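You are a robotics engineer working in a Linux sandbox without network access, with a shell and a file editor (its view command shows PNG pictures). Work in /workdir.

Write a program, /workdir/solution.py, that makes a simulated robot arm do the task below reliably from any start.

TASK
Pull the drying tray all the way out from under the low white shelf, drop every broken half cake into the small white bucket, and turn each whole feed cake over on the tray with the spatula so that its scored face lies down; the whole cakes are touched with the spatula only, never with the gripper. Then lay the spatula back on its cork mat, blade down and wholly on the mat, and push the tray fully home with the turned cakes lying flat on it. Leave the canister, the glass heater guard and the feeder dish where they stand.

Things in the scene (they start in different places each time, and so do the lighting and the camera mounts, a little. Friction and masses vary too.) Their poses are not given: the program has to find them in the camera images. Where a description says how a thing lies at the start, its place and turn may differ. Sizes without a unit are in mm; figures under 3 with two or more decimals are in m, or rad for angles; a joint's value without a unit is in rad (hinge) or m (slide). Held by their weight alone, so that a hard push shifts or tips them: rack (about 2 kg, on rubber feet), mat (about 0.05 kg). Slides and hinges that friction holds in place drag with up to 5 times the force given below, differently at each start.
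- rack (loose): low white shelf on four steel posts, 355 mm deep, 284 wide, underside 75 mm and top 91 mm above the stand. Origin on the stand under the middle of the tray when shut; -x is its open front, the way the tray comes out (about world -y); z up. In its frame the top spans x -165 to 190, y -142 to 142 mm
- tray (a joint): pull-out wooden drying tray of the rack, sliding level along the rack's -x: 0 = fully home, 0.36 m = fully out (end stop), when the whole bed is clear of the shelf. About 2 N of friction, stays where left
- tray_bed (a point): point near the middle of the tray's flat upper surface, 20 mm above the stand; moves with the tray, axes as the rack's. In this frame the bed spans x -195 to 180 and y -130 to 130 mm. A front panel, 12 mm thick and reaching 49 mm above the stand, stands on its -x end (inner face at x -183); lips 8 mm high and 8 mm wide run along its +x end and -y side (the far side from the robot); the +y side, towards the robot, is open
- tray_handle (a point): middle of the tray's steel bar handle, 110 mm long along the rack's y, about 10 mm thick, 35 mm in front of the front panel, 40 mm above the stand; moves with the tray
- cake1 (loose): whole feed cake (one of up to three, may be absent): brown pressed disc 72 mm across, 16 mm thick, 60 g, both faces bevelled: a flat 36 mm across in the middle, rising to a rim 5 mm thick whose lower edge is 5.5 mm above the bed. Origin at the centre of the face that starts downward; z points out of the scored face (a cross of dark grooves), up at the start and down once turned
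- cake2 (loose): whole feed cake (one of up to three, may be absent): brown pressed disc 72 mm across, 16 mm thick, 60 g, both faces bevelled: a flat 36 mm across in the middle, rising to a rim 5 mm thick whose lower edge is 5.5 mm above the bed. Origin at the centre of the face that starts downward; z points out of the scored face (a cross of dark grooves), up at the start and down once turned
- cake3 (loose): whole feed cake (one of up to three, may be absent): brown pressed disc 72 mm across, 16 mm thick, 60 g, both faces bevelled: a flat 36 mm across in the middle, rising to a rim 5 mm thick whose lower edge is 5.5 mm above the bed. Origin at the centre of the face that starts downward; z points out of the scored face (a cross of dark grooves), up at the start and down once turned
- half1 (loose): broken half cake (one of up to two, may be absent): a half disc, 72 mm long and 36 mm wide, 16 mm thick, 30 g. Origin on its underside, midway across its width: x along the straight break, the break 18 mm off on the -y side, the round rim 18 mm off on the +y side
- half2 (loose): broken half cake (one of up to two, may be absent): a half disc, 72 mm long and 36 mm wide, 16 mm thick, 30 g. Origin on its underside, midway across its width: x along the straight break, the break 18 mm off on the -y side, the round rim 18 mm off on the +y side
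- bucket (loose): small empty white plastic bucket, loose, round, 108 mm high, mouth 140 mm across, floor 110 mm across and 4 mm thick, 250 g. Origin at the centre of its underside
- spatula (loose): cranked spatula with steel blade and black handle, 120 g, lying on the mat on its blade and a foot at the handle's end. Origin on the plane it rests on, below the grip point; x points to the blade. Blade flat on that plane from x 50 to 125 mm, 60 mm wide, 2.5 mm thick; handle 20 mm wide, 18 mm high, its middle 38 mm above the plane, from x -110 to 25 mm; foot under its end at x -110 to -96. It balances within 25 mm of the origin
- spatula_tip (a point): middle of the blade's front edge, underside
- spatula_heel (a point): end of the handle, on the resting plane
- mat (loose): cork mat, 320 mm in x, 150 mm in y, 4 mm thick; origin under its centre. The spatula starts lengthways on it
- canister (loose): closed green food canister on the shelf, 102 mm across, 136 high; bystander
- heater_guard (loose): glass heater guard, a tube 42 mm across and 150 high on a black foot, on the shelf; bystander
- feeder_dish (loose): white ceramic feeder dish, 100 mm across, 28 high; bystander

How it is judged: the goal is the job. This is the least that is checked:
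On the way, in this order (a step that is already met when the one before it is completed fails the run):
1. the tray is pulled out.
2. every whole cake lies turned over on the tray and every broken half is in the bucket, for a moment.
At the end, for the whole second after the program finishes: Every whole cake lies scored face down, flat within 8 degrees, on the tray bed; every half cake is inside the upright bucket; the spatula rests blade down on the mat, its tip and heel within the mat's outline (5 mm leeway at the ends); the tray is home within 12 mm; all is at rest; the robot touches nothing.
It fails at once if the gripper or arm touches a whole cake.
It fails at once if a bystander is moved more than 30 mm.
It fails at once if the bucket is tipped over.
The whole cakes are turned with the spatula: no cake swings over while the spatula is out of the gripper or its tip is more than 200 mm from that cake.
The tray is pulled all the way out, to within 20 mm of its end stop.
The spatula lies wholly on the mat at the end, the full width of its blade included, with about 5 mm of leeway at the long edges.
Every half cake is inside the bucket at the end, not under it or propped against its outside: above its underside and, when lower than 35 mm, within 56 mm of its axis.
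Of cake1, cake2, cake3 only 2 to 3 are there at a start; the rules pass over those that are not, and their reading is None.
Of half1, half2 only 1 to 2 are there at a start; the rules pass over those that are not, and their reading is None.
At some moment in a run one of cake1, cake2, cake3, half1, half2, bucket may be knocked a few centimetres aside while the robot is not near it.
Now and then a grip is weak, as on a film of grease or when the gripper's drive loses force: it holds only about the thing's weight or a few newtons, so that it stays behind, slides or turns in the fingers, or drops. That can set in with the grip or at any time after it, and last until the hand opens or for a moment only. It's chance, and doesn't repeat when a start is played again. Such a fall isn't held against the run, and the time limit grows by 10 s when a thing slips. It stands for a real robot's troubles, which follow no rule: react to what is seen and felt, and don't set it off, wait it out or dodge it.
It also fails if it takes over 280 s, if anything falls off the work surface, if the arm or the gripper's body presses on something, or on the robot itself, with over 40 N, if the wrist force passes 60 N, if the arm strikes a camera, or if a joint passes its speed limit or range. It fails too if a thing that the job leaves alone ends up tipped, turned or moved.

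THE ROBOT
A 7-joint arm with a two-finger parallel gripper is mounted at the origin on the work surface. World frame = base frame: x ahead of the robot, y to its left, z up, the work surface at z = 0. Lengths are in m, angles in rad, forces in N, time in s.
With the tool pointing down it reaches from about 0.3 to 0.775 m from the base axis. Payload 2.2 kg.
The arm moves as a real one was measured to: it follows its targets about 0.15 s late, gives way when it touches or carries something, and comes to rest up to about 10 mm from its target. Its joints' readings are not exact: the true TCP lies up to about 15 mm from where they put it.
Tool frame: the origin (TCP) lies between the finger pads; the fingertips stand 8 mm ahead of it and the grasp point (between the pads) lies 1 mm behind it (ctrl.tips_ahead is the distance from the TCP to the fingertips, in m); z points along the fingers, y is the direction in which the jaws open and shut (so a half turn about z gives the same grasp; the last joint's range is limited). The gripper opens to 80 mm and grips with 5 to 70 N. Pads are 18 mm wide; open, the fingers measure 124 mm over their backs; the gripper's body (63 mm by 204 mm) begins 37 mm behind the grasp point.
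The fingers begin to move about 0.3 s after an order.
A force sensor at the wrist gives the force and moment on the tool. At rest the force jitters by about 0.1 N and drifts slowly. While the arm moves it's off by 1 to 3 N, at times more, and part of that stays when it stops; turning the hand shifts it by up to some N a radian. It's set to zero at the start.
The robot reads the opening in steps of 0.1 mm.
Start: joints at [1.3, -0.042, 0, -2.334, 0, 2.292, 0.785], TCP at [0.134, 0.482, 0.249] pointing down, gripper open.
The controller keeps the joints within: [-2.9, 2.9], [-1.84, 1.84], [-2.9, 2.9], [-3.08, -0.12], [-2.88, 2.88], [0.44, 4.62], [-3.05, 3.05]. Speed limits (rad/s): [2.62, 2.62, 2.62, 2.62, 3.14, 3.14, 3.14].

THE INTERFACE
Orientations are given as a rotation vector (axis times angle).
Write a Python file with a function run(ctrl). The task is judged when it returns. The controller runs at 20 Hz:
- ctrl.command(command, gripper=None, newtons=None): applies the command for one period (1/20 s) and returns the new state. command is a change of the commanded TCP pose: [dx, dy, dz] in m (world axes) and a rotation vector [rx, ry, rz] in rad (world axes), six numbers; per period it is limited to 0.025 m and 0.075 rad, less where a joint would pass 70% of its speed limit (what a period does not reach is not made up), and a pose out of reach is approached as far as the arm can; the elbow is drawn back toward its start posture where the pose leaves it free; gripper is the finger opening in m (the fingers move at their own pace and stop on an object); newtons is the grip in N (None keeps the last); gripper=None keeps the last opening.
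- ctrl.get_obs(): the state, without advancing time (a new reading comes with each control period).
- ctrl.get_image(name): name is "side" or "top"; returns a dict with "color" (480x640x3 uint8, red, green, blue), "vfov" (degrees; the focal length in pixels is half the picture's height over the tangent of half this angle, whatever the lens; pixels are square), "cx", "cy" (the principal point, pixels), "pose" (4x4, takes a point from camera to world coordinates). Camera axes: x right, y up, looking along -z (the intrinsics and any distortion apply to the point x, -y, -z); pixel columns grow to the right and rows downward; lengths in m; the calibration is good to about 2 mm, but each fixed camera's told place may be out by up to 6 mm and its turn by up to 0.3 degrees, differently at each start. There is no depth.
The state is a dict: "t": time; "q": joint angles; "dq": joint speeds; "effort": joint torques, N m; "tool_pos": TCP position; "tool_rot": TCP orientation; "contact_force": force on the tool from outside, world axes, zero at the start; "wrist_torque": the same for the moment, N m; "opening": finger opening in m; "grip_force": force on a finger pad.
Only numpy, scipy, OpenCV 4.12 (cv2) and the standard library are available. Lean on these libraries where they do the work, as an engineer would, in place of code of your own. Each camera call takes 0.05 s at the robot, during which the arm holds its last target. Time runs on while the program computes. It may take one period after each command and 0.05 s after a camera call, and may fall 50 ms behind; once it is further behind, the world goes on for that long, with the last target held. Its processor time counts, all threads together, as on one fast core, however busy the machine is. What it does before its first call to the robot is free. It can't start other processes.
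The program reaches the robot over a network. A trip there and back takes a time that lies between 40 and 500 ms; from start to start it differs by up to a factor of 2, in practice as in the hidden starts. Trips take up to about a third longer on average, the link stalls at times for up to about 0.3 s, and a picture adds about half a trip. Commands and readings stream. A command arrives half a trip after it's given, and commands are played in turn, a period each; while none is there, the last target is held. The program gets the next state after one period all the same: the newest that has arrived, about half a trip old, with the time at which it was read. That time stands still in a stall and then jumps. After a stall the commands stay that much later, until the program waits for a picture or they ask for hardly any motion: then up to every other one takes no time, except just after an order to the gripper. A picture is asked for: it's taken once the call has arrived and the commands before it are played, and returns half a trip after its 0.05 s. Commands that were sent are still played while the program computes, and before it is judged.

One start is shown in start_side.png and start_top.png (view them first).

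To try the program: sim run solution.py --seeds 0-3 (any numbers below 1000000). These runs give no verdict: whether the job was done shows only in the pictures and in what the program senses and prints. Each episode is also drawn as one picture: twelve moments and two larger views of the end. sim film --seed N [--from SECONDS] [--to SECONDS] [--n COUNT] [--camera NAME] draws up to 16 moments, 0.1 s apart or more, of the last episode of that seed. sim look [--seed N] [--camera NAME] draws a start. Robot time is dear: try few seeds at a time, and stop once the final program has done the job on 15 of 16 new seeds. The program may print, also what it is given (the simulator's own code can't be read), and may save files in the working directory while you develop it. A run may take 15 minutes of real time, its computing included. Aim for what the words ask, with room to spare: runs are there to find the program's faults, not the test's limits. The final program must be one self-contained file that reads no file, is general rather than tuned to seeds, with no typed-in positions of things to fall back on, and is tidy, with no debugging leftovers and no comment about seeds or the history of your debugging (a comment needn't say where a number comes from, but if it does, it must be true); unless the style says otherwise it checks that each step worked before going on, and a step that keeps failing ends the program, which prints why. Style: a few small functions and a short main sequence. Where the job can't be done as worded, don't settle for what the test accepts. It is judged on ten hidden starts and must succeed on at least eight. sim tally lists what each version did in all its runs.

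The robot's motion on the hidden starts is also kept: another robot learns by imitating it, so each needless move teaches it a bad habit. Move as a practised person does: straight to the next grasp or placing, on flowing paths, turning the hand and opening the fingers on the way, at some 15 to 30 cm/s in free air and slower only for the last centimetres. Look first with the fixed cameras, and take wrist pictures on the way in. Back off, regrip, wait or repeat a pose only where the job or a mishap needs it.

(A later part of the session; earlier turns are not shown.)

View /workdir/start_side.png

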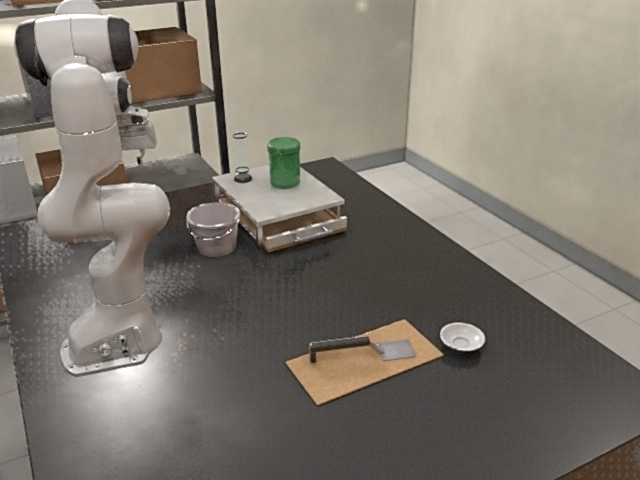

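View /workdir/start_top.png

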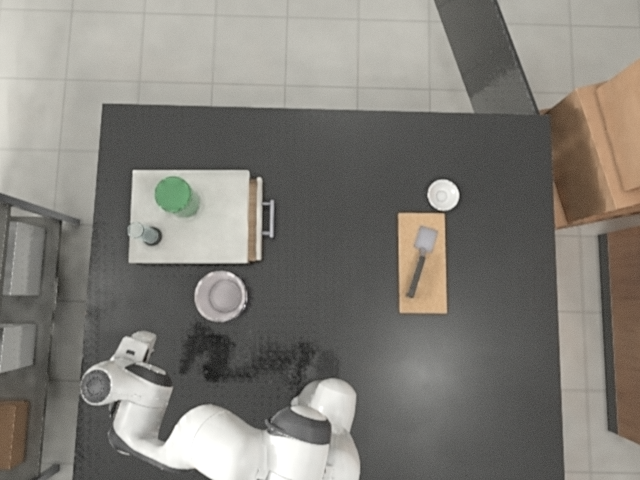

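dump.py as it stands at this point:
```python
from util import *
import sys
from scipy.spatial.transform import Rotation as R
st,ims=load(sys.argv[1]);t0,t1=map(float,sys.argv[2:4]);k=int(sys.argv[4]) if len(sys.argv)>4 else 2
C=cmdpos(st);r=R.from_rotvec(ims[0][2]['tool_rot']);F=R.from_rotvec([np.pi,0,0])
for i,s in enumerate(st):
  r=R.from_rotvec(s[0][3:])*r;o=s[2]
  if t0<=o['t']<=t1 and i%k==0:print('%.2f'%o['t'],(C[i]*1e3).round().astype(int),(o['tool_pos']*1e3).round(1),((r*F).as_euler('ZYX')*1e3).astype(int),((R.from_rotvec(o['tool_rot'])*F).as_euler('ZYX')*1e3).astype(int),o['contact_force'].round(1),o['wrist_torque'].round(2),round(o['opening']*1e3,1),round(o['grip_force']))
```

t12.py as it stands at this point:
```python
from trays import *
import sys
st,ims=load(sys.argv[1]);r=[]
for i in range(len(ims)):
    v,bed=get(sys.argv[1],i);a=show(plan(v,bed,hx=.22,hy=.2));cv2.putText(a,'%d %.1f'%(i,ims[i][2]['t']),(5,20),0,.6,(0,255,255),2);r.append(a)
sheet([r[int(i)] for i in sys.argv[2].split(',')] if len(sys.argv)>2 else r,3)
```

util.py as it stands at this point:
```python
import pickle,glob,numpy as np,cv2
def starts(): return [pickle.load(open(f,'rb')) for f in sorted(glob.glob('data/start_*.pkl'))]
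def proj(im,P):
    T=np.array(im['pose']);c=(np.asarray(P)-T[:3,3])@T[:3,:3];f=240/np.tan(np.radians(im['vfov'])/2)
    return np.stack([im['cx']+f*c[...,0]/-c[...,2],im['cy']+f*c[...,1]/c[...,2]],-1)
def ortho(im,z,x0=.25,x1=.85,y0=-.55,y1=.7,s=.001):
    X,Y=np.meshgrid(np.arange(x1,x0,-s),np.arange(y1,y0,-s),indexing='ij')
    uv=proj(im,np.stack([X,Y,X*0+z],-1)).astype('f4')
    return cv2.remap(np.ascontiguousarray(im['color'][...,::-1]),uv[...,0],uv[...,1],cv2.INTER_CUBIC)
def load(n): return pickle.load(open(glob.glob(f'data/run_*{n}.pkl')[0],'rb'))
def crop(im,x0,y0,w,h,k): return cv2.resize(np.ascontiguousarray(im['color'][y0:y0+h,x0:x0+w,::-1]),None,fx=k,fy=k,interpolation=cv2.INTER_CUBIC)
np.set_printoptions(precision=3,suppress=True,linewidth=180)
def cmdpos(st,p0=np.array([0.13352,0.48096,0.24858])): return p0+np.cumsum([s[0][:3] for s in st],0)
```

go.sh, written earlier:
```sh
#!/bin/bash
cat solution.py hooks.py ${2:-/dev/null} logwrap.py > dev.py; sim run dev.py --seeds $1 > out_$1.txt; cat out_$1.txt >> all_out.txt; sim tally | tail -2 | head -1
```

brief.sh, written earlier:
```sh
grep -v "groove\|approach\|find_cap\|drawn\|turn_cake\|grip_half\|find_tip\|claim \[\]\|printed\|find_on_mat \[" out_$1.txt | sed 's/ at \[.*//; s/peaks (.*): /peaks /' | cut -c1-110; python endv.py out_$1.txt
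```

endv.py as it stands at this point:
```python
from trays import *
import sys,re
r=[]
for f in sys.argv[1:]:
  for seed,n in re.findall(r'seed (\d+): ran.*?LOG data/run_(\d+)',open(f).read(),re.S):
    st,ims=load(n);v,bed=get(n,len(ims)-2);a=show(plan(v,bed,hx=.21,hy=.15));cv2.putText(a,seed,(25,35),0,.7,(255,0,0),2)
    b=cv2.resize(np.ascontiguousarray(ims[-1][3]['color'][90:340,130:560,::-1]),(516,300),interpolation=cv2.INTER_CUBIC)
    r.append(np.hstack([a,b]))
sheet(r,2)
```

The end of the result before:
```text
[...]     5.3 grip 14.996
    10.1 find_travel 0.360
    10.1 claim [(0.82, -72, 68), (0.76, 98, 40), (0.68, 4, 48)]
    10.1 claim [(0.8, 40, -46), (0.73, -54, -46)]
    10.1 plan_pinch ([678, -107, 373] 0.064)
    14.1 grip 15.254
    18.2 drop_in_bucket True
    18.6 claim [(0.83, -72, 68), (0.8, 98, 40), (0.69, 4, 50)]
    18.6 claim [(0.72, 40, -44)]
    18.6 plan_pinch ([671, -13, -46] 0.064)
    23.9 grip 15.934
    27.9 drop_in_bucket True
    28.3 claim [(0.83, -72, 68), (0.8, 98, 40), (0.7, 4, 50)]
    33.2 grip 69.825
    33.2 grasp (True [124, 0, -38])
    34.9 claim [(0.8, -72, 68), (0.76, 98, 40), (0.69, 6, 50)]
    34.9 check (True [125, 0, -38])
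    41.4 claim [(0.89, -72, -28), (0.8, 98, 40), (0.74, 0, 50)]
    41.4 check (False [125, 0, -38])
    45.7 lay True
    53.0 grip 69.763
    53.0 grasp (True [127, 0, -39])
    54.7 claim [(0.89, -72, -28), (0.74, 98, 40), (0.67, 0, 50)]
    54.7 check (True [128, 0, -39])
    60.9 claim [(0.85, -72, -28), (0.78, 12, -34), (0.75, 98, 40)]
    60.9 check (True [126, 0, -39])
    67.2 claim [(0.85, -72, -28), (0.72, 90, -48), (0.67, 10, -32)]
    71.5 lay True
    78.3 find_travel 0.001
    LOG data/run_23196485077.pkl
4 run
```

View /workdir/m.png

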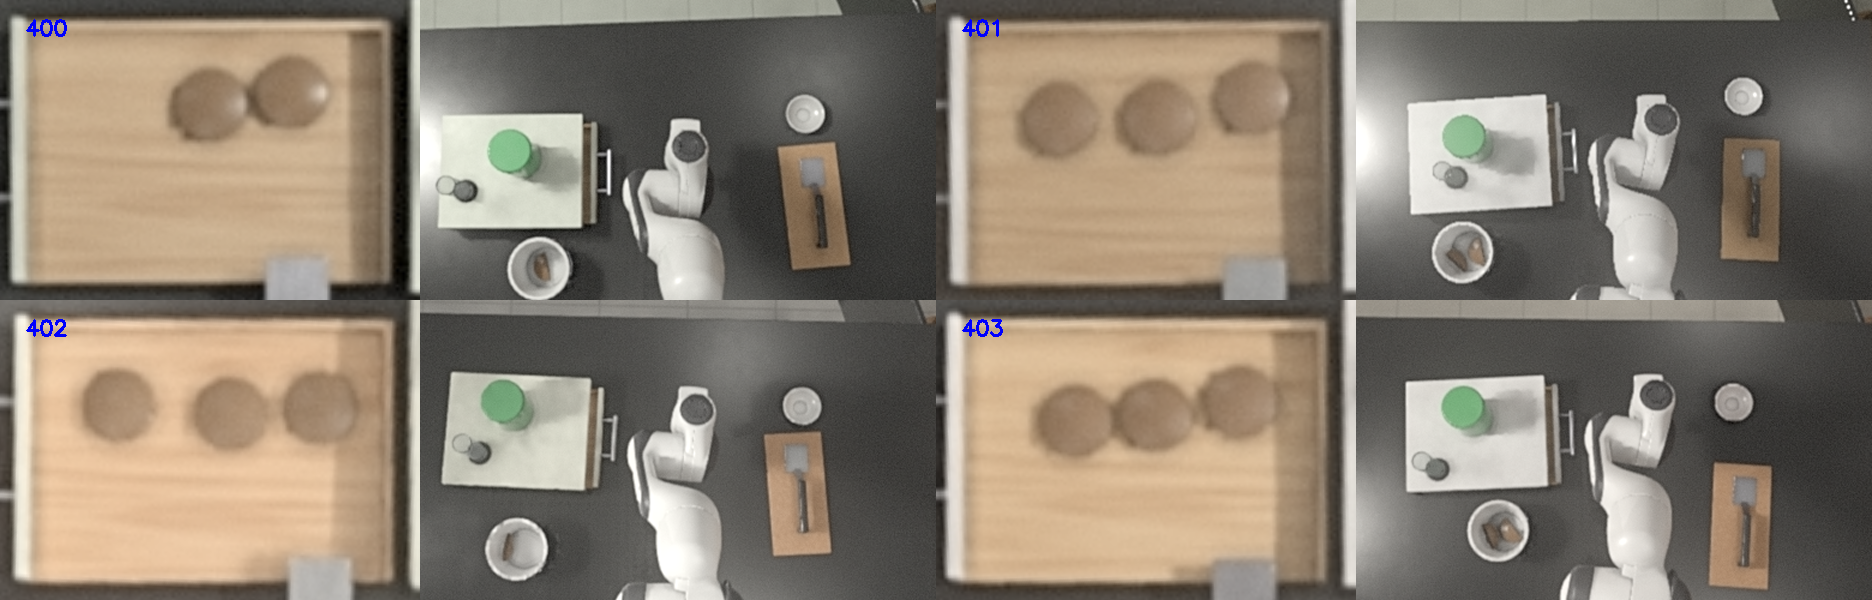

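```bash
cd /workdir && sed -n '/seed 403: ran/,$p' out_400-403.txt | sed -n '/^34.9/,/^45.7/p' | cut -c1-150; python dump.py 485077 35 42 4 | cut -c1-190; python t12.py 485077 8,9,12
```

View /workdir/m.png

```text
35.17 [ 409 -258  116] [ 411.7 -267.1  109.5] [58  4  0] [61 -9 22] [ 0.2 -0.2 -1.3] [-0.07  0.02 -0.01] 19.5 70
35.38 [ 405 -212  122] [ 411.5 -263.6  108.9] [58 98  0] [64 -1 17] [-0.4 -1.9 -1.2] [-0.24  0.04 -0.  ] 19.5 70
35.49 [ 402 -162  128] [ 412.9 -245.8  108.5] [ 58 200   0] [68 24 14] [-0.1 -2.  -0.6] [-0.24 -0.03 -0.  ] 19.5 70
35.77 [ 401 -141  122] [ 414.5 -178.8  118.1] [ 58 243   0] [ 77 126  14] [ 1.7  4.1 -0.4] [ 0.32 -0.3  -0.03] 19.7 41
35.90 [ 402 -141  107] [ 410.3 -177.4  121. ] [ 58 244   0] [ 70 139  12] [ 1.1 -1.8  0.2] [-0.22 -0.29  0.03] 19.7 41
36.16 [ 407 -141  101] [ 406.5 -139.7  119. ] [ 58 244   0] [ 71 214  17] [ 0.7  2.6 -1.9] [ 0.21 -0.45 -0.05] 19.7 41
36.37 [ 414 -140  100] [ 401.7 -134.6  113.1] [ 58 244   0] [ 67 234  14] [ 0.9  0.1 -2. ] [-0.04 -0.45  0.  ] 19.7 41
36.57 [ 418 -140   97] [ 399.4 -135.6  103.7] [ 58 244   0] [ 65 248  19] [ 0.4 -0.3 -1.8] [-0.03 -0.42  0.  ] 19.7 41
36.77 [ 421 -140   93] [ 407.3 -137.3  102.5] [ 58 244   0] [ 64 243  17] [ 0.8 -0.1 -0.9] [-0.03 -0.47  0.01] 19.7 41
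36.96 [ 428 -139   91] [ 412.5 -136.5  101.1] [ 58 244   0] [ 65 242  16] [ 0.3 -0.3 -0.8] [-0.   -0.46  0.01] 19.7 41
37.17 [ 436 -139   91] [ 414.9 -135.7   96.2] [ 58 244   0] [ 65 248  18] [-0.2 -0.2 -1.2] [-0.03 -0.41 -0.01] 19.7 41
37.37 [ 442 -138   94] [ 420.8 -135.6   94.1] [ 58 244   0] [ 65 246  17] [-0.3  0.1 -0.9] [-0.03 -0.42 -0.  ] 19.7 41
37.57 [ 444 -138  105] [ 429.5 -135.1   93.9] [ 58 244   0] [ 67 239  14] [ 0.4  0.2 -0.8] [-0.01 -0.44 -0.01] 19.7 41
37.77 [ 449 -138  118] [ 437.4 -135.2   94. ] [ 58 244   0] [ 68 232  11] [ 0.2 -0.2 -1.1] [ 0.   -0.31  0.  ] 19.7 41
37.98 [ 456 -137  130] [ 444.2 -136.3   98.4] [ 58 244   0] [ 69 224   6] [-0.6  0.2 -0.9] [ 0.02 -0.29  0.01] 19.7 41
38.17 [ 466 -137  140] [ 450.3 -137.3  107.2] [ 58 244   0] [ 70 225   3] [ 0.1 -0.2 -2.2] [-0.   -0.43  0.  ] 19.7 41
38.38 [ 477 -136  147] [ 456.9 -137.6  121.4] [ 58 244   0] [ 72 225   0] [-0.4 -0.4 -1.6] [ 0.   -0.33 -0.01] 19.5 70
38.58 [ 490 -135  151] [ 465.3 -137.3  132.3] [ 58 244   0] [ 75 225  -4] [ 0.7  0.3 -2. ] [ 0.01 -0.34  0.  ] 19.5 70
38.77 [ 503 -135  152] [ 474.8 -136.8  142. ] [ 58 244   0] [ 76 223  -9] [-0.9  0.9 -1.6] [ 0.02 -0.3  -0.01] 19.5 70
38.96 [ 515 -134  150] [ 483.8 -135.7  150.5] [ 58 244   0] [ 76 219 -11] [-0.1  0.6 -0.7] [ 0.01 -0.29 -0.  ] 19.5 70
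39.17 [ 527 -133  146] [ 496.6 -134.4  153.7] [ 58 244   0] [ 76 216 -12] [ 1.4 -0.3 -1. ] [ 0.03 -0.34 -0.  ] 19.5 70
39.37 [ 531 -133  143] [ 509.  -133.6  151.2] [ 58 244   0] [ 76 216 -11] [ 0.7  0.6 -1.4] [ 0.03 -0.39  0.  ] 19.5 70
39.57 [ 530 -133  143] [ 521.  -132.8  146.7] [ 58 241   0] [ 76 217 -10] [-0.2  0.1 -0.8] [ 0.02 -0.42  0.  ] 19.5 70
39.77 [ 506 -134  138] [ 528.7 -132.5  141.8] [ 58 192   0] [ 76 221  -9] [ 0.7  0.2 -0.8] [ 0.03 -0.45 -0.01] 19.5 70
39.98 [ 466 -137  129] [ 529.6 -133.2  141. ] [ 58 112   0] [ 75 223  -8] [ 0.5  0.4 -1.2] [ 0.04 -0.45  0.  ] 19.5 70
40.17 [ 426 -139  120] [ 517.7 -135.1  133. ] [58 31  0] [ 65 233  -5] [ 2.1  0.3 -1. ] [ 0.04 -0.56 -0.01] 19.5 70
40.38 [ 402 -141  115] [ 482.4 -138.3  118.2] [ 58 -17   0] [ 52 187  -4] [ 1.7 -0.6 -0.6] [ 0.01 -0.4  -0.  ] 19.5 70
40.56 [ 401 -141  115] [ 443.1 -140.6  111.5] [ 58 -20   0] [ 50 114   1] [ 0.1 -0.3 -1.6] [-0.03 -0.21 -0.01] 19.5 70
40.77 [ 401 -141  115] [ 405.4 -140.4  106.4] [ 58 -20   0] [50 37  5] [-1.5 -0.7 -2.7] [-0.02  0.07 -0.01] 19.5 70
40.98 [ 401 -141  115] [ 399.8 -139.5  109.4] [ 58 -20   0] [52  9  0] [ 0.7  0.1 -1.1] [ 0.02 -0.04  0.01] 19.5 70
41.35 [ 401 -141  116] [ 400.5 -139.7  110.1] [ 58 -20   0] [52  5  0] [ 0.5  0.1 -1.3] [-0.   -0.03 -0.01] 19.5 70
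41.65 [ 401 -143  142] [ 400.5 -139.7  110.1] [ 58 -19   0] [52  5  0] [ 0.5 -0.2 -1.4] [-0.01 -0.03 -0.  ] 19.9 15
41.86 [ 409 -174  161] [ 401.8 -140.1  112.7] [ 43 -17   0] [52  0 -2] [ 0.5 -0.2 -2.3] [ 0.02  0.06 -0.01] 19.9 15
```

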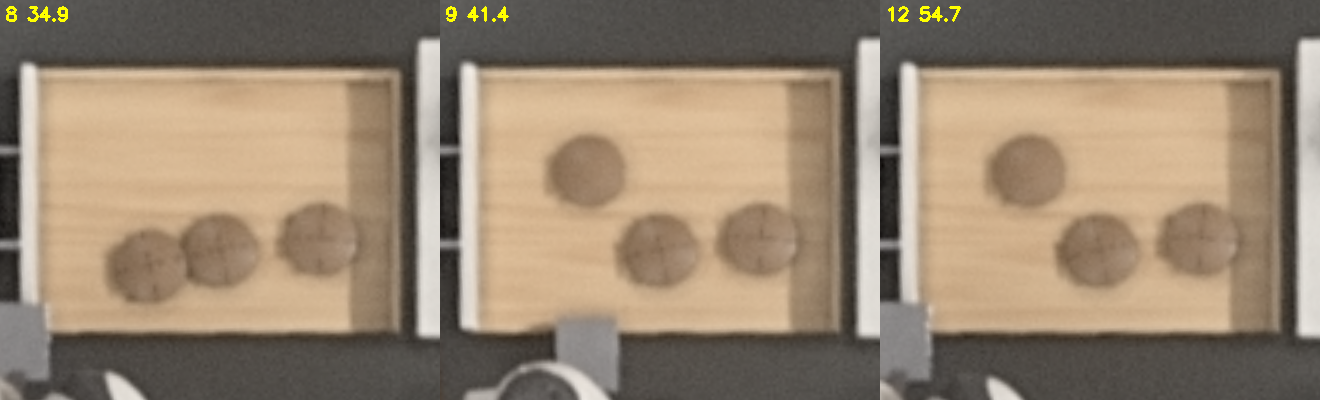

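```bash
cd /workdir && grep -A70 "seed 403: ran" out_400-403.txt | grep "find_tip\|find_cap\|check" | cut -c1-100;  grep -h -B1 "check (" out_10?-103.txt out_200-203.txt out_300-303.txt out_400-403.txt | grep find_tip | awk '{printf "%s ",$3}'
```

```text
    0.0 find_cap ([2, 0] 0.589)
    5.3 find_cap ([-2, 0] 0.735)
    14.1 find_cap ([0, -2] 0.774)
    23.9 find_cap ([0, -2] 0.742)
    33.2 find_cap ([0, -2] 0.799)
    34.9 find_cap ([1, -2] 0.824)
    34.9 find_tip 0.001
    34.9 check (True [125, 0, -38])
    41.4 find_cap ([2, -2] 0.798)
    41.4 find_tip -0.009
    41.4 check (False [125, 0, -38])
    53.0 find_cap ([0, -2] 0.806)
    54.7 find_cap ([1, -3] 0.820)
    54.7 find_tip 0.001
    54.7 check (True [128, 0, -39])
    60.9 find_cap ([2, -1] 0.791)
0.001 -0.003 0.004 -0.007 0.002 -0.004 0.003 -0.001 0.001 0.001 -0.003 0.000 0.000 -0.004 0.002 -0.004 -0.005 0.000 0.001 -0.002 0.000 -0.002 -0.003 0.000 -0.001 -0.002 0.001 -0.005 0.001 -0.003 -0.001 0.001 -0.004 0.001 0.001 -0.009 0.001 -0.002
```

```bash
cd /workdir && ./go.sh 404-407; sh brief.sh 404-407
```

View /workdir/m.png

```text
version 17, dev.py: 8 runs, on seeds 400-407; peak wrist force 15 N, highest fall 72 mm, largest shift of a thing to be left alone 2 mm
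seed 404: ran (50.43 s, 0.28 s of it while the program computed)
  peaks {'wrist_N': 13.99, 'joint_speed': 0.42}
    0.0 find_travel 0.008
    4.9 grip 14.957
    9.8 find_travel 0.357
    9.8 claim [(0.82, -6, 38), (0.8, 94, 34)]
    9.8 claim [(0.72, 50, -52)]
    9.8 plan_pinch ([629, 45, -98] 0.064)
    14.5 grip 15.789
    18.6 drop_in_bucket True
    18.8 claim [(0.83, -6, 38), (0.8, 94, 32)]
    23.6 grip 69.990
    23.6 grasp (True [123, 0, -38])
    25.4 claim [(0.81, -6, 38), (0.81, 92, 34)]
    25.4 check (True [124, 0, -38])
    31.8 claim [(0.83, 92, 34), (0.72, -6, -50)]
    31.8 check (True [120, 0, -38])
    38.0 claim [(0.82, 96, -56), (0.75, -6, -50)]
    42.2 lay True
    49.0 find_travel -0.000
    LOG data/run_23268332030.pkl
seed 405: ran (55.76 s, 0.38 s of it while the program computed)
  peaks {'wrist_N': 11.46, 'joint_speed': 0.44}
    0.0 find_travel 0.012
    4.9 grip 14.987
    9.7 find_travel 0.359
    9.7 claim [(0.76, -90, 42), (0.73, -6, 50), (0.63, 92, 42)]
    9.7 claim [(0.78, 38, -50)]
    9.7 plan_pinch ([622, 0, -459] 0.064)
    14.2 grip 15.000
    18.4 drop_in_bucket True
    18.6 claim [(0.8, -2, 44), (0.75, -90, 40), (0.65, 98, 36)]
    23.4 grip 69.320
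    23.4 grasp (True [122, 0, -38])
    25.2 claim [(0.74, -90, 40), (0.74, -6, 50), (0.61, 92, 40)]
    25.2 check (True [123, 0, -38])
    31.5 claim [(0.85, -92, -44), (0.77, -6, 50), (0.61, 92, 42)]
    31.5 check (True [120, 0, -38])
    37.7 claim [(0.78, 2, -42), (0.77, -92, -44), (0.6, 92, 42)]
    37.7 check (True [121, 0, -38])
    43.6 claim [(0.79, -92, -44), (0.74, 98, -52), (0.73, 2, -40)]
    47.7 lay True
    54.2 find_travel -0.000
    LOG data/run_23285132741.pkl
seed 406: ran (61.1 s, 0.66 s of it while the program computed)
  peaks {'wrist_N': 12.39, 'joint_speed': 0.42}
    0.0 find_travel 0.019
    5.3 grip 14.982
    10.1 find_travel 0.358
    10.1 claim [(0.65, -70, 58), (0.65, 106, 52)]
    10.1 claim [(0.75, 44, -50), (0.75, -58, -44)]
    10.1 plan_pinch ([620, -136, -105] 0.064)
    14.2 grip 16.023
    18.8 drop_in_bucket True
    19.0 claim [(0.67, 104, 52), (0.66, -70, 58)]
    19.0 claim [(0.76, 44, -50)]
    19.0 plan_pinch ([626, -34, -105] 0.064)
    24.5 grip 15.596
    29.1 drop_in_bucket True
    29.4 claim [(0.65, 104, 52), (0.63, -72, 58)]
    34.6 grip 69.895
    34.6 grasp (True [122, 0, -38])
    36.5 claim [(0.65, -72, 58), (0.63, 106, 52)]
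    36.5 check (True [124, 0, -38])
    42.6 claim [(0.68, 106, 52), (0.67, -70, -24)]
    42.6 check (True [120, 0, -38])
    48.8 claim [(0.71, 102, -36), (0.67, -70, -24)]
    53.1 lay True
    59.5 find_travel -0.000
    LOG data/run_23295382942.pkl
seed 407: ran (50.32 s, 0.28 s of it while the program computed)
  peaks {'wrist_N': 12.14, 'joint_speed': 0.44}
    0.0 find_travel 0.002
    5.2 grip 14.992
    10.2 find_travel 0.360
    10.2 claim [(0.8, -106, 50), (0.77, 84, 48)]
    10.2 claim [(0.63, 34, -52)]
    10.2 plan_pinch ([673, 7, -664] 0.064)
    14.5 grip 15.267
    18.4 drop_in_bucket True
    18.6 claim [(0.83, -104, 50), (0.79, 84, 48)]
    23.8 grip 69.849
    23.8 grasp (True [124, 0, -39])
    25.9 claim [(0.84, -104, 50), (0.79, 84, 48)]
    25.9 check (True [124, 0, -39])
    31.9 claim [(0.86, -104, -40), (0.78, 84, 48)]
    31.9 check (True [121, 0, -39])
    38.1 claim [(0.84, -104, -40), (0.76, 80, -40)]
    42.4 lay True
    48.8 find_travel 0.001
    LOG data/run_23277091242.pkl
4 run
```

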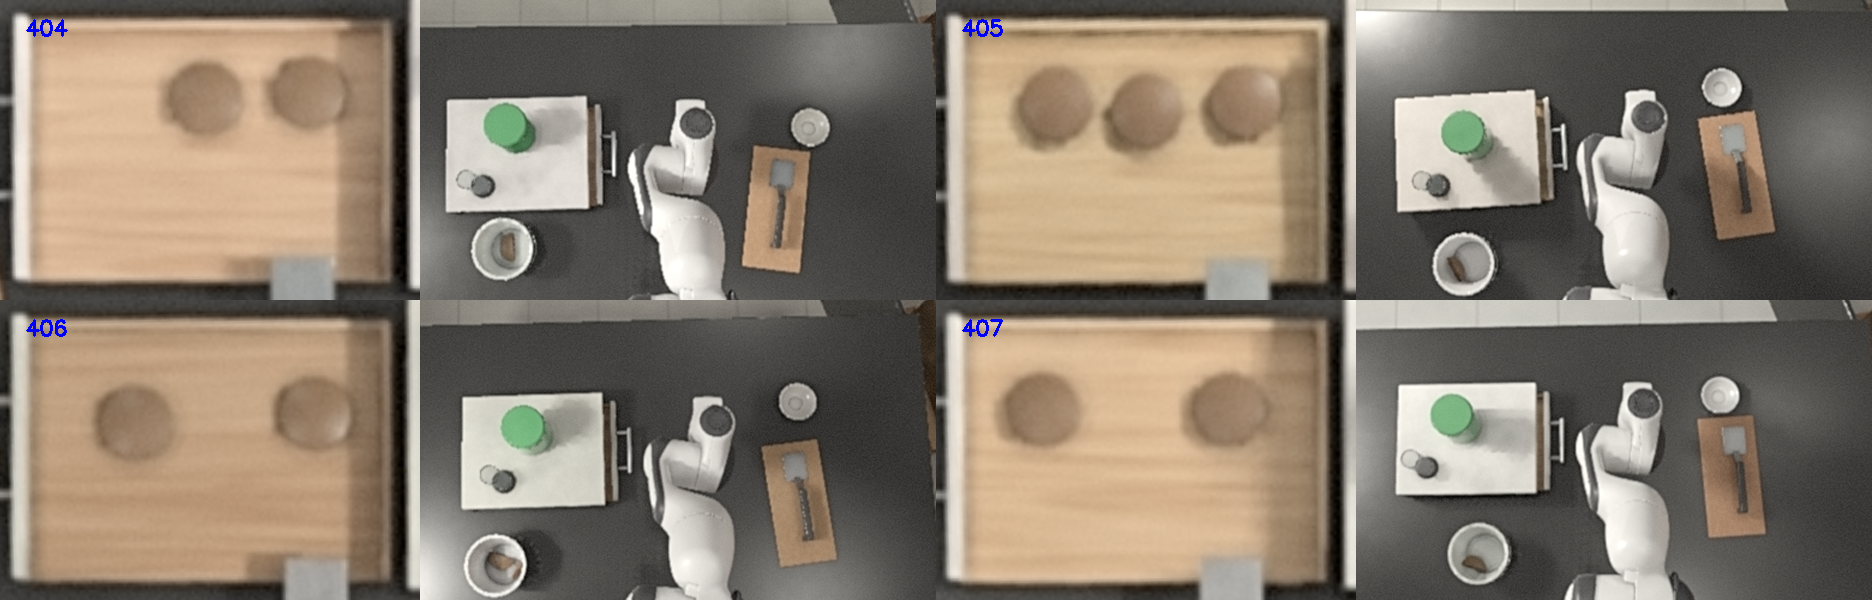

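```bash
cd /workdir && ./go.sh 408-411; sh brief.sh 408-411
```

View /workdir/m.png

```text
version 17, dev.py: 12 runs, on seeds 400-411; peak wrist force 15 N, highest fall 72 mm, largest shift of a thing to be left alone 2 mm
seed 408: ran (62.79 s, 0.71 s of it while the program computed)
  peaks {'wrist_N': 13.37, 'joint_speed': 0.44}
    0.0 find_travel 0.010
    5.2 grip 14.997
    10.1 find_travel 0.361
    10.1 claim [(0.86, -6, 58), (0.83, -90, 50)]
    10.1 claim [(0.76, 40, -60), (0.66, -54, -42)]
    10.1 plan_pinch ([617, -194, -41] 0.064)
    14.2 grip 15.020
    18.8 drop_in_bucket True
    19.0 claim [(0.86, -4, 58), (0.79, -90, 50)]
    19.0 claim [(0.76, 42, -66)]
    19.0 plan_pinch ([648, -100, -599] 0.064)
    24.6 grip 15.535
    29.2 drop_in_bucket True
    29.5 claim [(0.85, -4, 58), (0.78, -90, 50)]
    34.6 grip 69.839
    34.6 grasp (True [-127, 0, -41])
    38.3 claim [(0.9, -4, 58), (0.79, -92, 50)]
    38.3 check (True [-123, 0, -41])
    44.6 claim [(0.9, -88, -42), (0.89, -4, 58)]
    44.6 check (True [-121, 0, -41])
    50.7 claim [(0.8, -92, -42), (0.78, -4, -30)]
    54.7 lay True
    61.2 find_travel 0.001
    LOG data/run_23381403076.pkl
seed 409: ran (83.82 s, 0.46 s of it while the program computed)
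  peaks {'wrist_N': 12.95, 'joint_speed': 0.53}
    0.0 find_travel 0.004
    5.2 grip 14.977
    10.1 find_travel 0.357
    10.1 claim [(0.66, -104, 42), (0.66, 88, 46), (0.58, 2, 52)]
    10.1 claim [(0.76, -70, -46)]
    10.1 plan_pinch ([623, -151, -188] 0.064)
    14.5 grip 15.761
    19.1 drop_in_bucket True
    19.3 claim [(0.73, -104, 42), (0.72, 4, 52), (0.67, 88, 46)]
    24.5 grip 69.746
    24.5 grasp (True [-124, 0, -41])
    30.8 lay True
    39.0 grip 69.821
    39.0 grasp (True [125, 0, -39])
    44.1 lay True
    51.2 grip 69.884
    51.2 grasp (True [127, 0, -39])
    53.1 claim [(0.67, -104, 42), (0.66, 88, 46), (0.63, 4, 52)]
    53.1 check (True [129, 0, -39])
    59.3 claim [(0.72, 4, 52), (0.71, -80, -42), (0.65, 88, 46)]
    59.3 check (True [126, 0, -39])
    65.3 claim [(0.75, -80, -42), (0.69, 12, -36), (0.66, 88, 46)]
    65.3 check (True [125, 0, -39])
    71.5 claim [(0.78, 96, -42), (0.74, -80, -42), (0.66, 12, -36)]
    75.6 lay True
    82.3 find_travel -0.000
    LOG data/run_23402765006.pkl
seed 410: ran (67.88 s, 0.58 s of it while the program computed)
  peaks {'wrist_N': 14.41, 'joint_speed': 0.4}
    0.0 find_travel 0.009
    5.0 grip 14.992
    9.8 find_travel 0.356
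    9.8 claim [(0.81, -86, 54), (0.74, 4, 36), (0.66, 94, 38)]
    9.8 claim [(0.8, 54, -54), (0.77, -60, -44)]
    9.8 plan_pinch ([658, -102, 304] 0.064)
    15.5 grip 15.137
    20.1 drop_in_bucket True
    20.4 claim [(0.84, -84, 52), (0.73, 4, 36), (0.69, 90, 36)]
    20.4 claim [(0.74, 54, -54)]
    20.4 plan_pinch ([669, 12, 583] 0.064)
    25.9 grip 16.067
    30.3 drop_in_bucket True
    30.4 claim [(0.85, -84, 54), (0.71, 4, 38), (0.7, 94, 38)]
    35.7 grip 69.862
    35.7 grasp (True [124, 0, -39])
    37.7 claim [(0.81, -86, 54), (0.73, 4, 38), (0.68, 94, 40)]
    37.7 check (True [124, 0, -39])
    43.6 claim [(0.89, -86, -32), (0.73, 4, 38), (0.67, 96, 36)]
    43.6 check (True [121, 0, -39])
    49.7 claim [(0.9, -4, -54), (0.87, -86, -34), (0.72, 58, 36)]
    49.7 check (True [120, 0, -39])
    55.8 claim [(0.87, -86, -34), (0.83, 74, -58), (0.8, -6, -54)]
    59.9 lay True
    66.4 find_travel 0.001
    LOG data/run_23381333103.pkl
seed 411: ran (51.88 s, 0.37 s of it while the program computed)
  peaks {'wrist_N': 13.02, 'joint_speed': 0.47}
    0.0 find_travel 0.018
    5.1 grip 14.960
    10.0 find_travel 0.359
    10.0 claim [(0.8, 10, 44), (0.73, 102, 34)]
    10.0 claim [(0.78, -62, -46)]
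    10.0 plan_pinch ([603, -91, 72] 0.064)
    14.1 grip 15.707
    18.5 drop_in_bucket True
    18.9 claim [(0.73, 16, 76), (0.72, 102, 34)]
    23.8 grip 69.848
    23.8 grasp (True [124, 0, -38])
    26.1 claim [(0.71, 14, 78), (0.65, 110, 36)]
    26.1 check (True [125, 0, -38])
    33.0 claim [(0.76, 12, -24), (0.64, 102, 36)]
    33.0 check (True [122, 0, -38])
    39.1 claim [(0.75, 12, -24), (0.73, 96, -54)]
    43.7 lay True
    50.4 find_travel 0.001
    LOG data/run_23361569743.pkl
4 run
```

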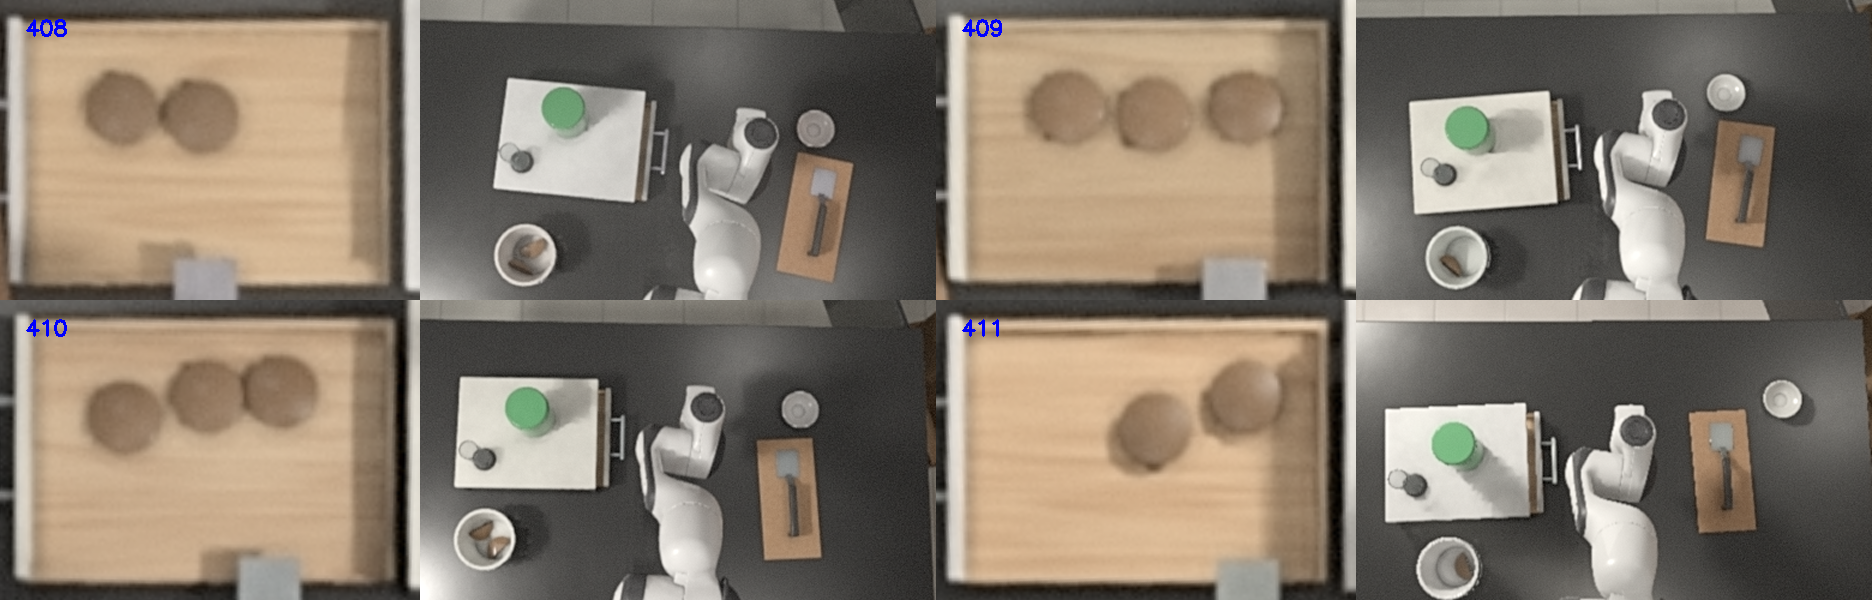

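```bash
cd /workdir && cmp solution.py sol_v17.py && cat > t22.py <<'E'
from util import *
import re,sys
for f in ('out_400-403.txt','out_404-407.txt','out_408-411.txt'):
  for seed,n in re.findall(r'seed (\d+): ran.*?LOG data/run_(\d+)',open(f).read(),re.S):
    st,ims=load(n);ev=[];prev=0
    for c,g,o in st:
        F=o['grip_force'];op=o['opening']
        if prev and abs(op-pop)<.0012 and F<.65*prev and prev>9 and not(14<F<16):ev.append((round(o['t'],1),round(prev),round(F),round(op*1e3),g))
        prev,pop=F,op
    print(seed,[e[:4] for e in ev if not e[4]])
E
python t22.py; sim run solution.py --seeds 412-415
```

```text
400 []
401 [(65.4, 10, 6, 1)]
402 []
403 [(35.7, 70, 41, 20)]
404 []
405 []
406 []
407 []
408 []
409 [(40.0, 70, 29, 20), (40.0, 29, 12, 20)]
410 [(13.6, 15, 7, 36), (16.0, 15, 5, 36)]
411 []
seed 412: ran (51.53 s, 0.49 s of it while the program computed)
  peaks (forces smoothed over 0.04 s; joint_speed as a share of its limit): {'wrist_N': 14.7, 'joint_speed': 0.4}
seed 413: ran (61.57 s, 0.56 s of it while the program computed)
  peaks (forces smoothed over 0.04 s; joint_speed as a share of its limit): {'wrist_N': 13.81, 'joint_speed': 0.48}
seed 414: ran (61.66 s, 0.35 s of it while the program computed)
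  peaks (forces smoothed over 0.04 s; joint_speed as a share of its limit): {'wrist_N': 12.7, 'joint_speed': 0.42}
seed 415: ran (59.91 s, 0.38 s of it while the program computed)
  peaks (forces smoothed over 0.04 s; joint_speed as a share of its limit): {'wrist_N': 12.84, 'joint_speed': 0.45}
seed 412 drawn, picture: /workdir/pics/film_74_412.png
seed 413 drawn, picture: /workdir/pics/film_74_413.png
seed 414 drawn, picture: /workdir/pics/film_74_414.png
seed 415 drawn, picture: /workdir/pics/film_74_415.png
4 run
```

```bash
cd /workdir && python dump.py 765006 24.4 28 2 | awk '{print $1,$(NF-1),$NF}' | tr '\n' ';'; echo; for s in 412:51.53 413:61.57 414:61.66 415:59.91; do n=${s%:*}; t=$(python -c "print(round(${s#*:}-9.5,1))"); sim film --seed $n --from $t --to ${s#*:} --n 2 --camera top; done
```

```text
24.57 19.9 15;24.66 19.9 14;24.77 19.9 15;24.86 19.9 15;24.86 19.9 15;24.86 19.9 15;25.18 19.9 15;25.27 19.9 15;25.38 19.9 15;25.48 19.9 15;25.57 19.9 15;25.67 19.9 15;25.77 19.9 15;25.86 19.9 15;25.97 19.9 15;26.06 19.9 15;26.16 19.9 15;26.27 19.9 15;26.38 19.9 15;26.47 19.9 15;26.57 19.9 15;26.68 19.9 15;26.77 19.9 15;26.88 19.9 15;26.97 19.9 15;27.07 19.9 15;27.16 19.9 15;27.27 19.9 15;27.37 19.9 15;27.48 19.9 15;27.57 19.9 15;27.68 19.9 15;27.77 19.9 15;27.87 19.9 15;27.98 19.9 15;
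picture: /workdir/pics/part_3_412.png
picture: /workdir/pics/part_4_413.png
picture: /workdir/pics/part_5_414.png
picture: /workdir/pics/part_6_415.png
```

```bash
cd /workdir && python - <<'E'
from util import *
st,ims=load('765006')
print([(round(o['t'],2),round(o['grip_force']),round(o['opening']*1e3,1),g) for c,g,o in st if 24.0<o['t']<24.9])
print([(round(m[2]['t'],2),round(m[2]['grip_force'])) for m in ims if 24<m[2]['t']<25])
a=[cv2.imread(f'pics/part_{i+3}_{412+i}.png') for i in range(4)];print(a[0].shape)
cv2.imwrite('m.png',np.vstack([cv2.resize(x,None,fx=1600/x.shape[1],fy=1600/x.shape[1],interpolation=cv2.INTER_CUBIC)[100:450] for x in a]))
E
```

View /workdir/m.png

```text
[(24.03, 0, 22.7, 0), (24.1, 70, 19.6, 0), (24.15, 70, 19.6, 0), (24.18, 70, 19.6, 0), (24.23, 70, 19.6, 0), (24.51, 70, 19.6, None), (24.57, 15, 19.9, None), (24.61, 14, 19.9, None), (24.66, 14, 19.9, None), (24.72, 14, 19.9, None), (24.77, 15, 19.9, None), (24.82, 15, 19.9, None), (24.86, 15, 19.9, None), (24.86, 15, 19.9, None), (24.86, 15, 19.9, None), (24.86, 15, 19.9, None), (24.86, 15, 19.9, None)]
[(24.48, 70)]
(450, 1200, 3)
```

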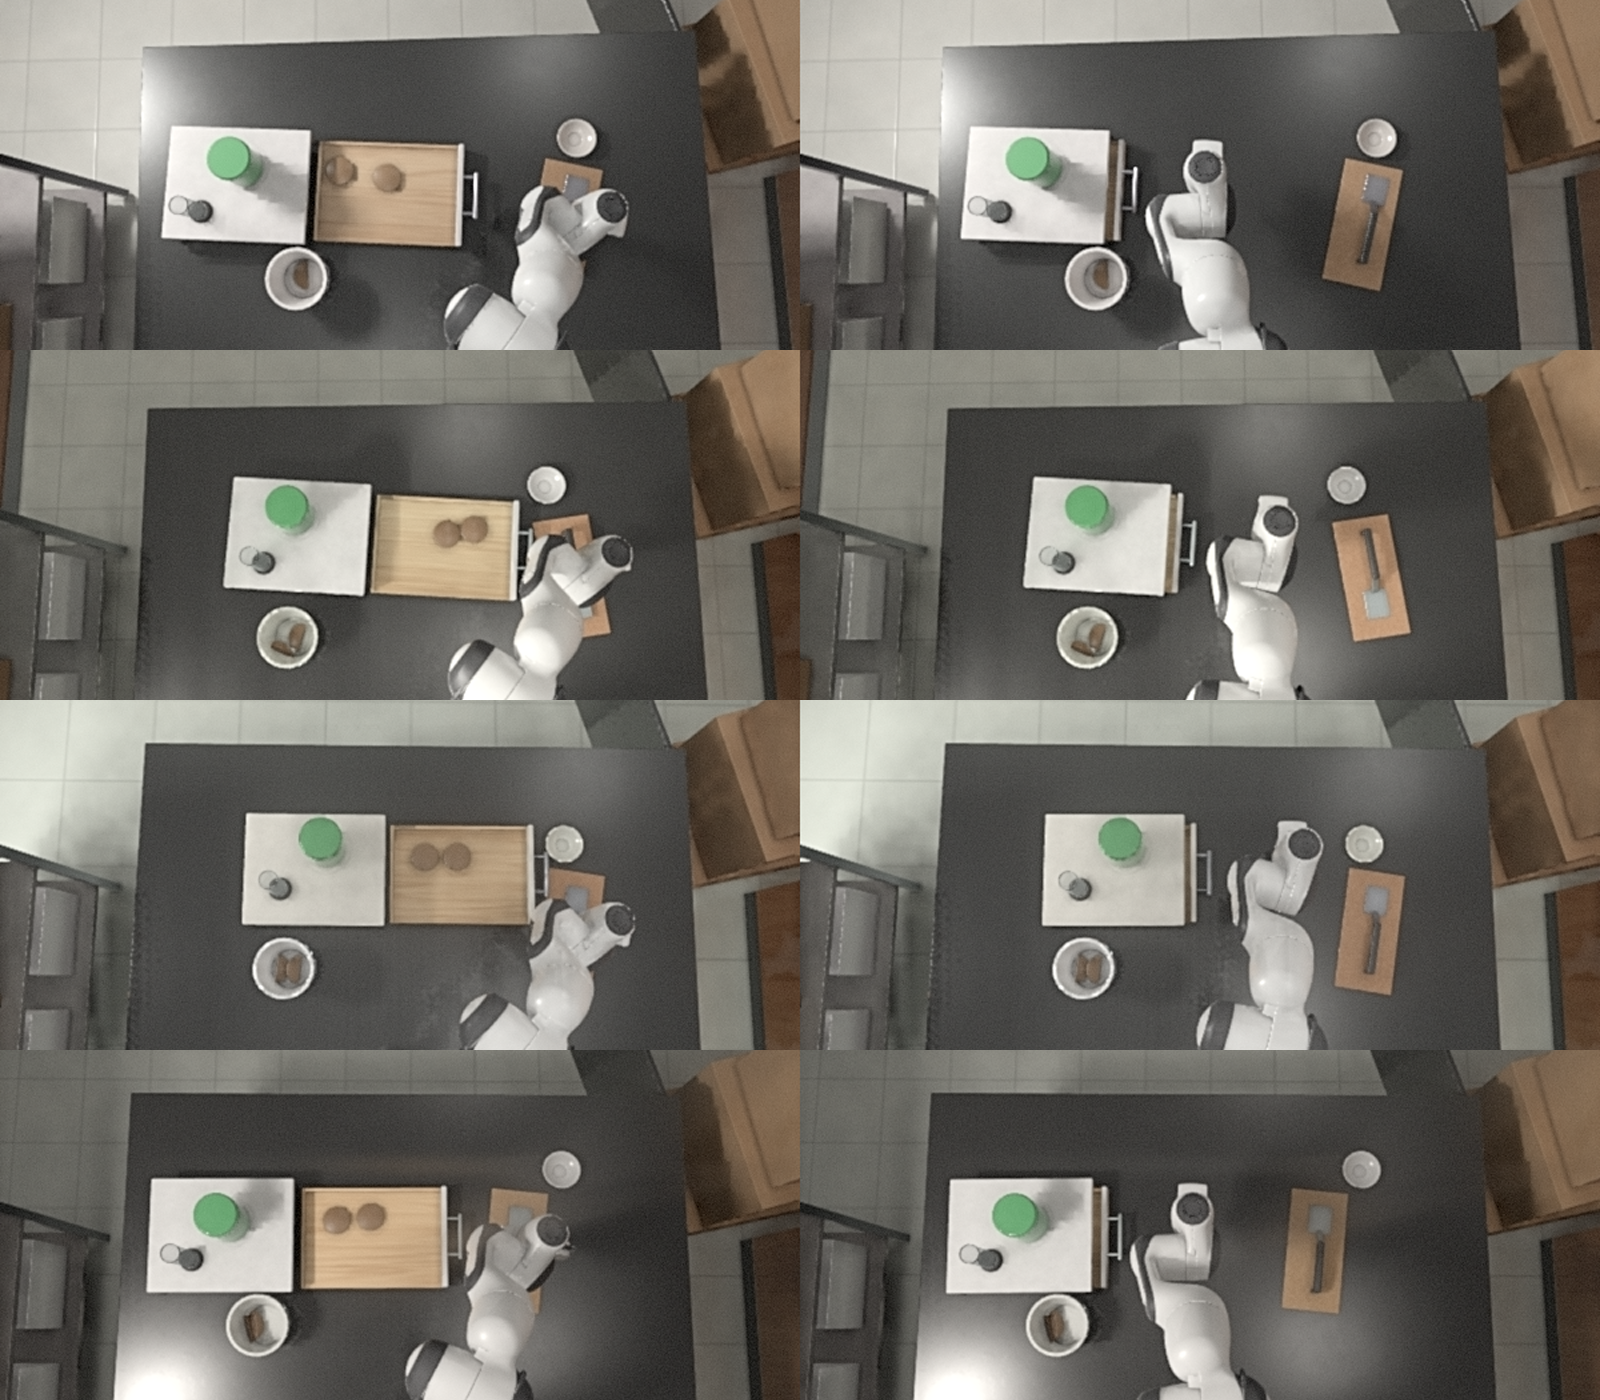

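```bash
cd /workdir && sim film --seed 412 --from 43 --to 43.1 --n 1 --camera side; python - <<'E'
import cv2,numpy as np,glob
r=[]
for i,(x,y) in enumerate([(235,175),(280,180),(290,165),(225,175)]):
    a=cv2.imread(f'pics/part_{i+3}_{412+i}.png')[y-5:y+95,x-5:x+125];r.append(cv2.resize(a,None,fx=6,fy=6,interpolation=cv2.INTER_CUBIC))
cv2.imwrite('m.png',np.vstack([np.hstack(r[:2]),np.hstack(r[2:])]))
E
sim tally | tail -8
```

View /workdir/m.png

View /workdir/pics/part_7_412.png

```text
picture: /workdir/pics/part_7_412.png
version 11, dev.py: 1 runs, on seeds 11; peak wrist force 14 N, highest fall 49 mm, largest shift of a thing to be left alone 0 mm
version 12, dev.py: 2 runs, on seeds 3-4; peak wrist force 14 N, highest fall 83 mm, largest shift of a thing to be left alone 2 mm
version 13, dev.py: 1 runs, on seeds 3; peak wrist force 13 N, highest fall 63 mm, largest shift of a thing to be left alone 0 mm
version 14, dev.py: 4 runs, on seeds 100-103; peak wrist force 13 N, highest fall 73 mm, largest shift of a thing to be left alone 3 mm
version 15, dev.py: 4 runs, on seeds 200-203; peak wrist force 14 N, highest fall 62 mm, largest shift of a thing to be left alone 1 mm
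version 16, dev.py: 4 runs, on seeds 300-303; peak wrist force 14 N, highest fall 64 mm, largest shift of a thing to be left alone 3 mm
version 17, dev.py: 12 runs, on seeds 400-411; peak wrist force 15 N, highest fall 72 mm, largest shift of a thing to be left alone 2 mm
version 18, solution.py as it stands: 4 runs, on seeds 412-415; peak wrist force 15 N, highest fall 71 mm, largest shift of a thing to be left alone 3 mm
```

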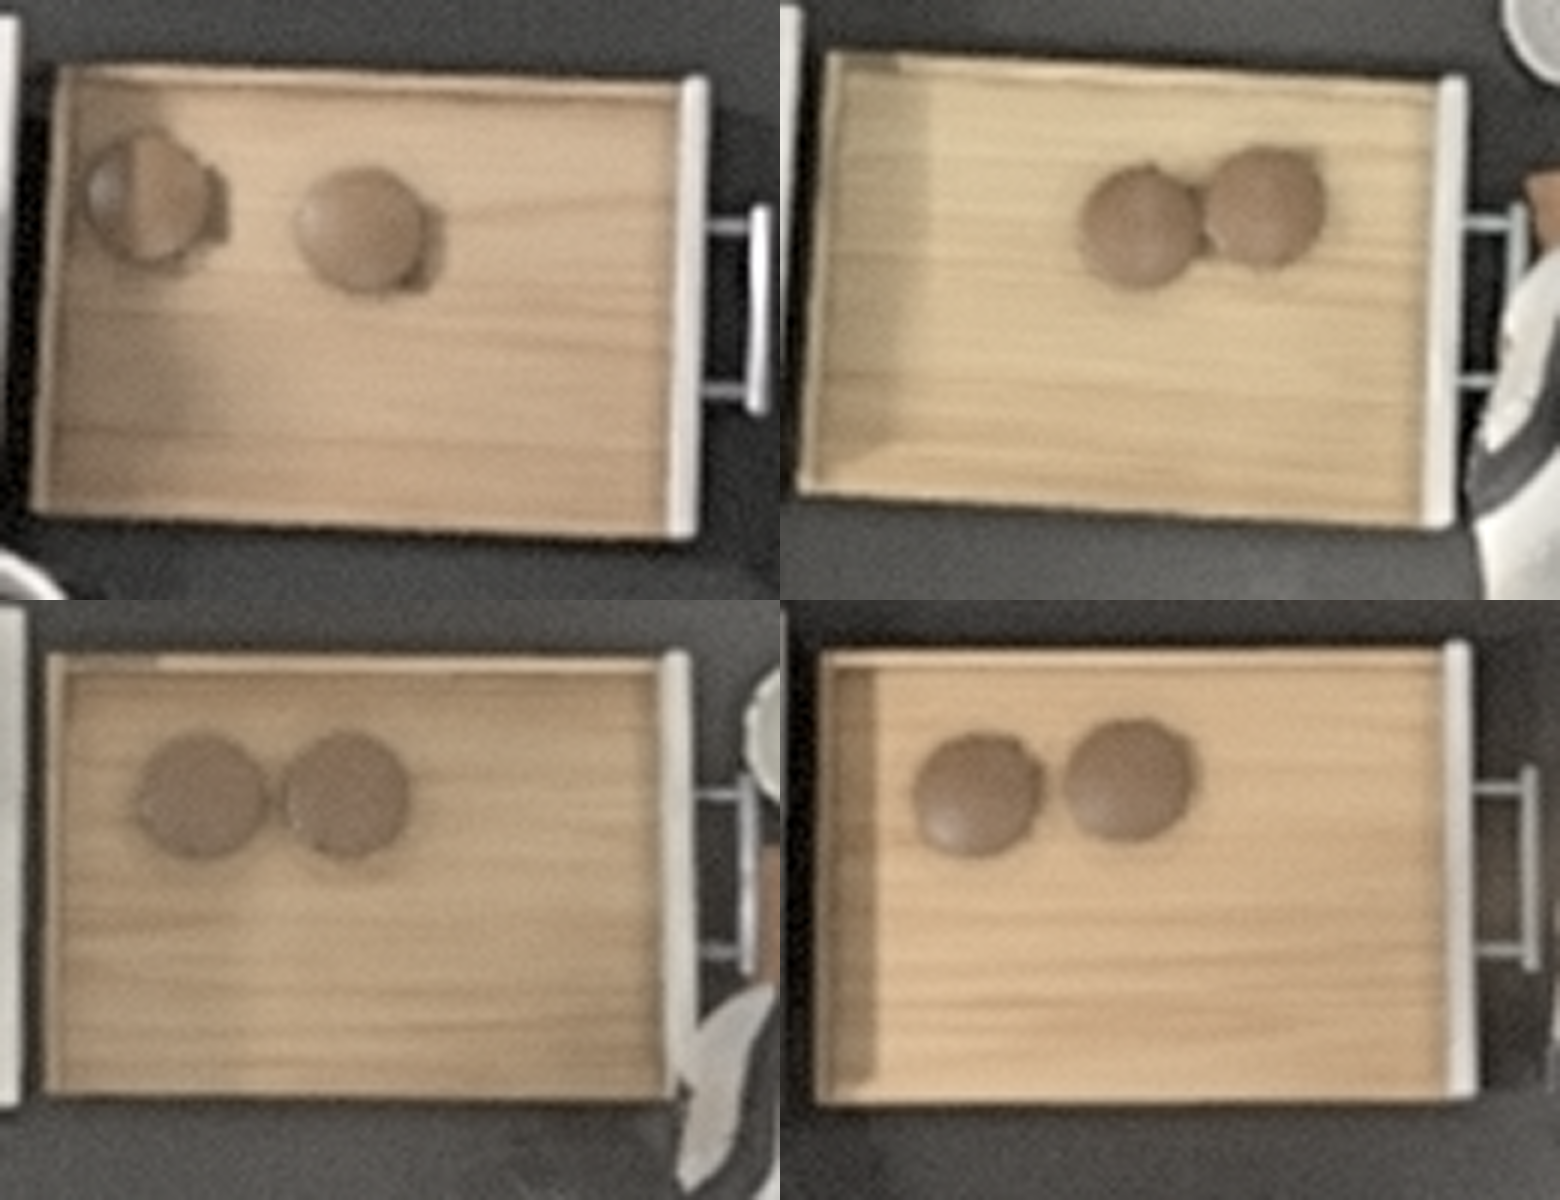

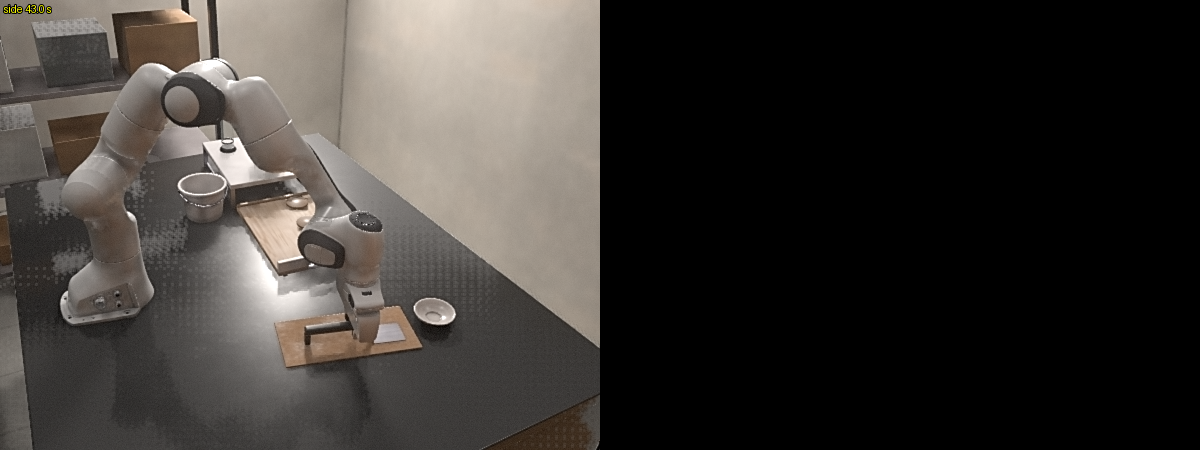

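```bash
cd /workdir && grep -n -i "seed\|debug\|print(\|open(" solution.py; python - <<'E'
from util import *
st,ims=load('395911');print([(round(m[2]['t'],1),round(m[2]['grip_force'])) for m in ims if 30<m[2]['t']<37])
E
cmp solution.py sol_v17.py && wc -l solution.py
```

```text
794:        print("Stopped:", failure)
[(33.9, 9), (35.5, 70)]
794 solution.py
```

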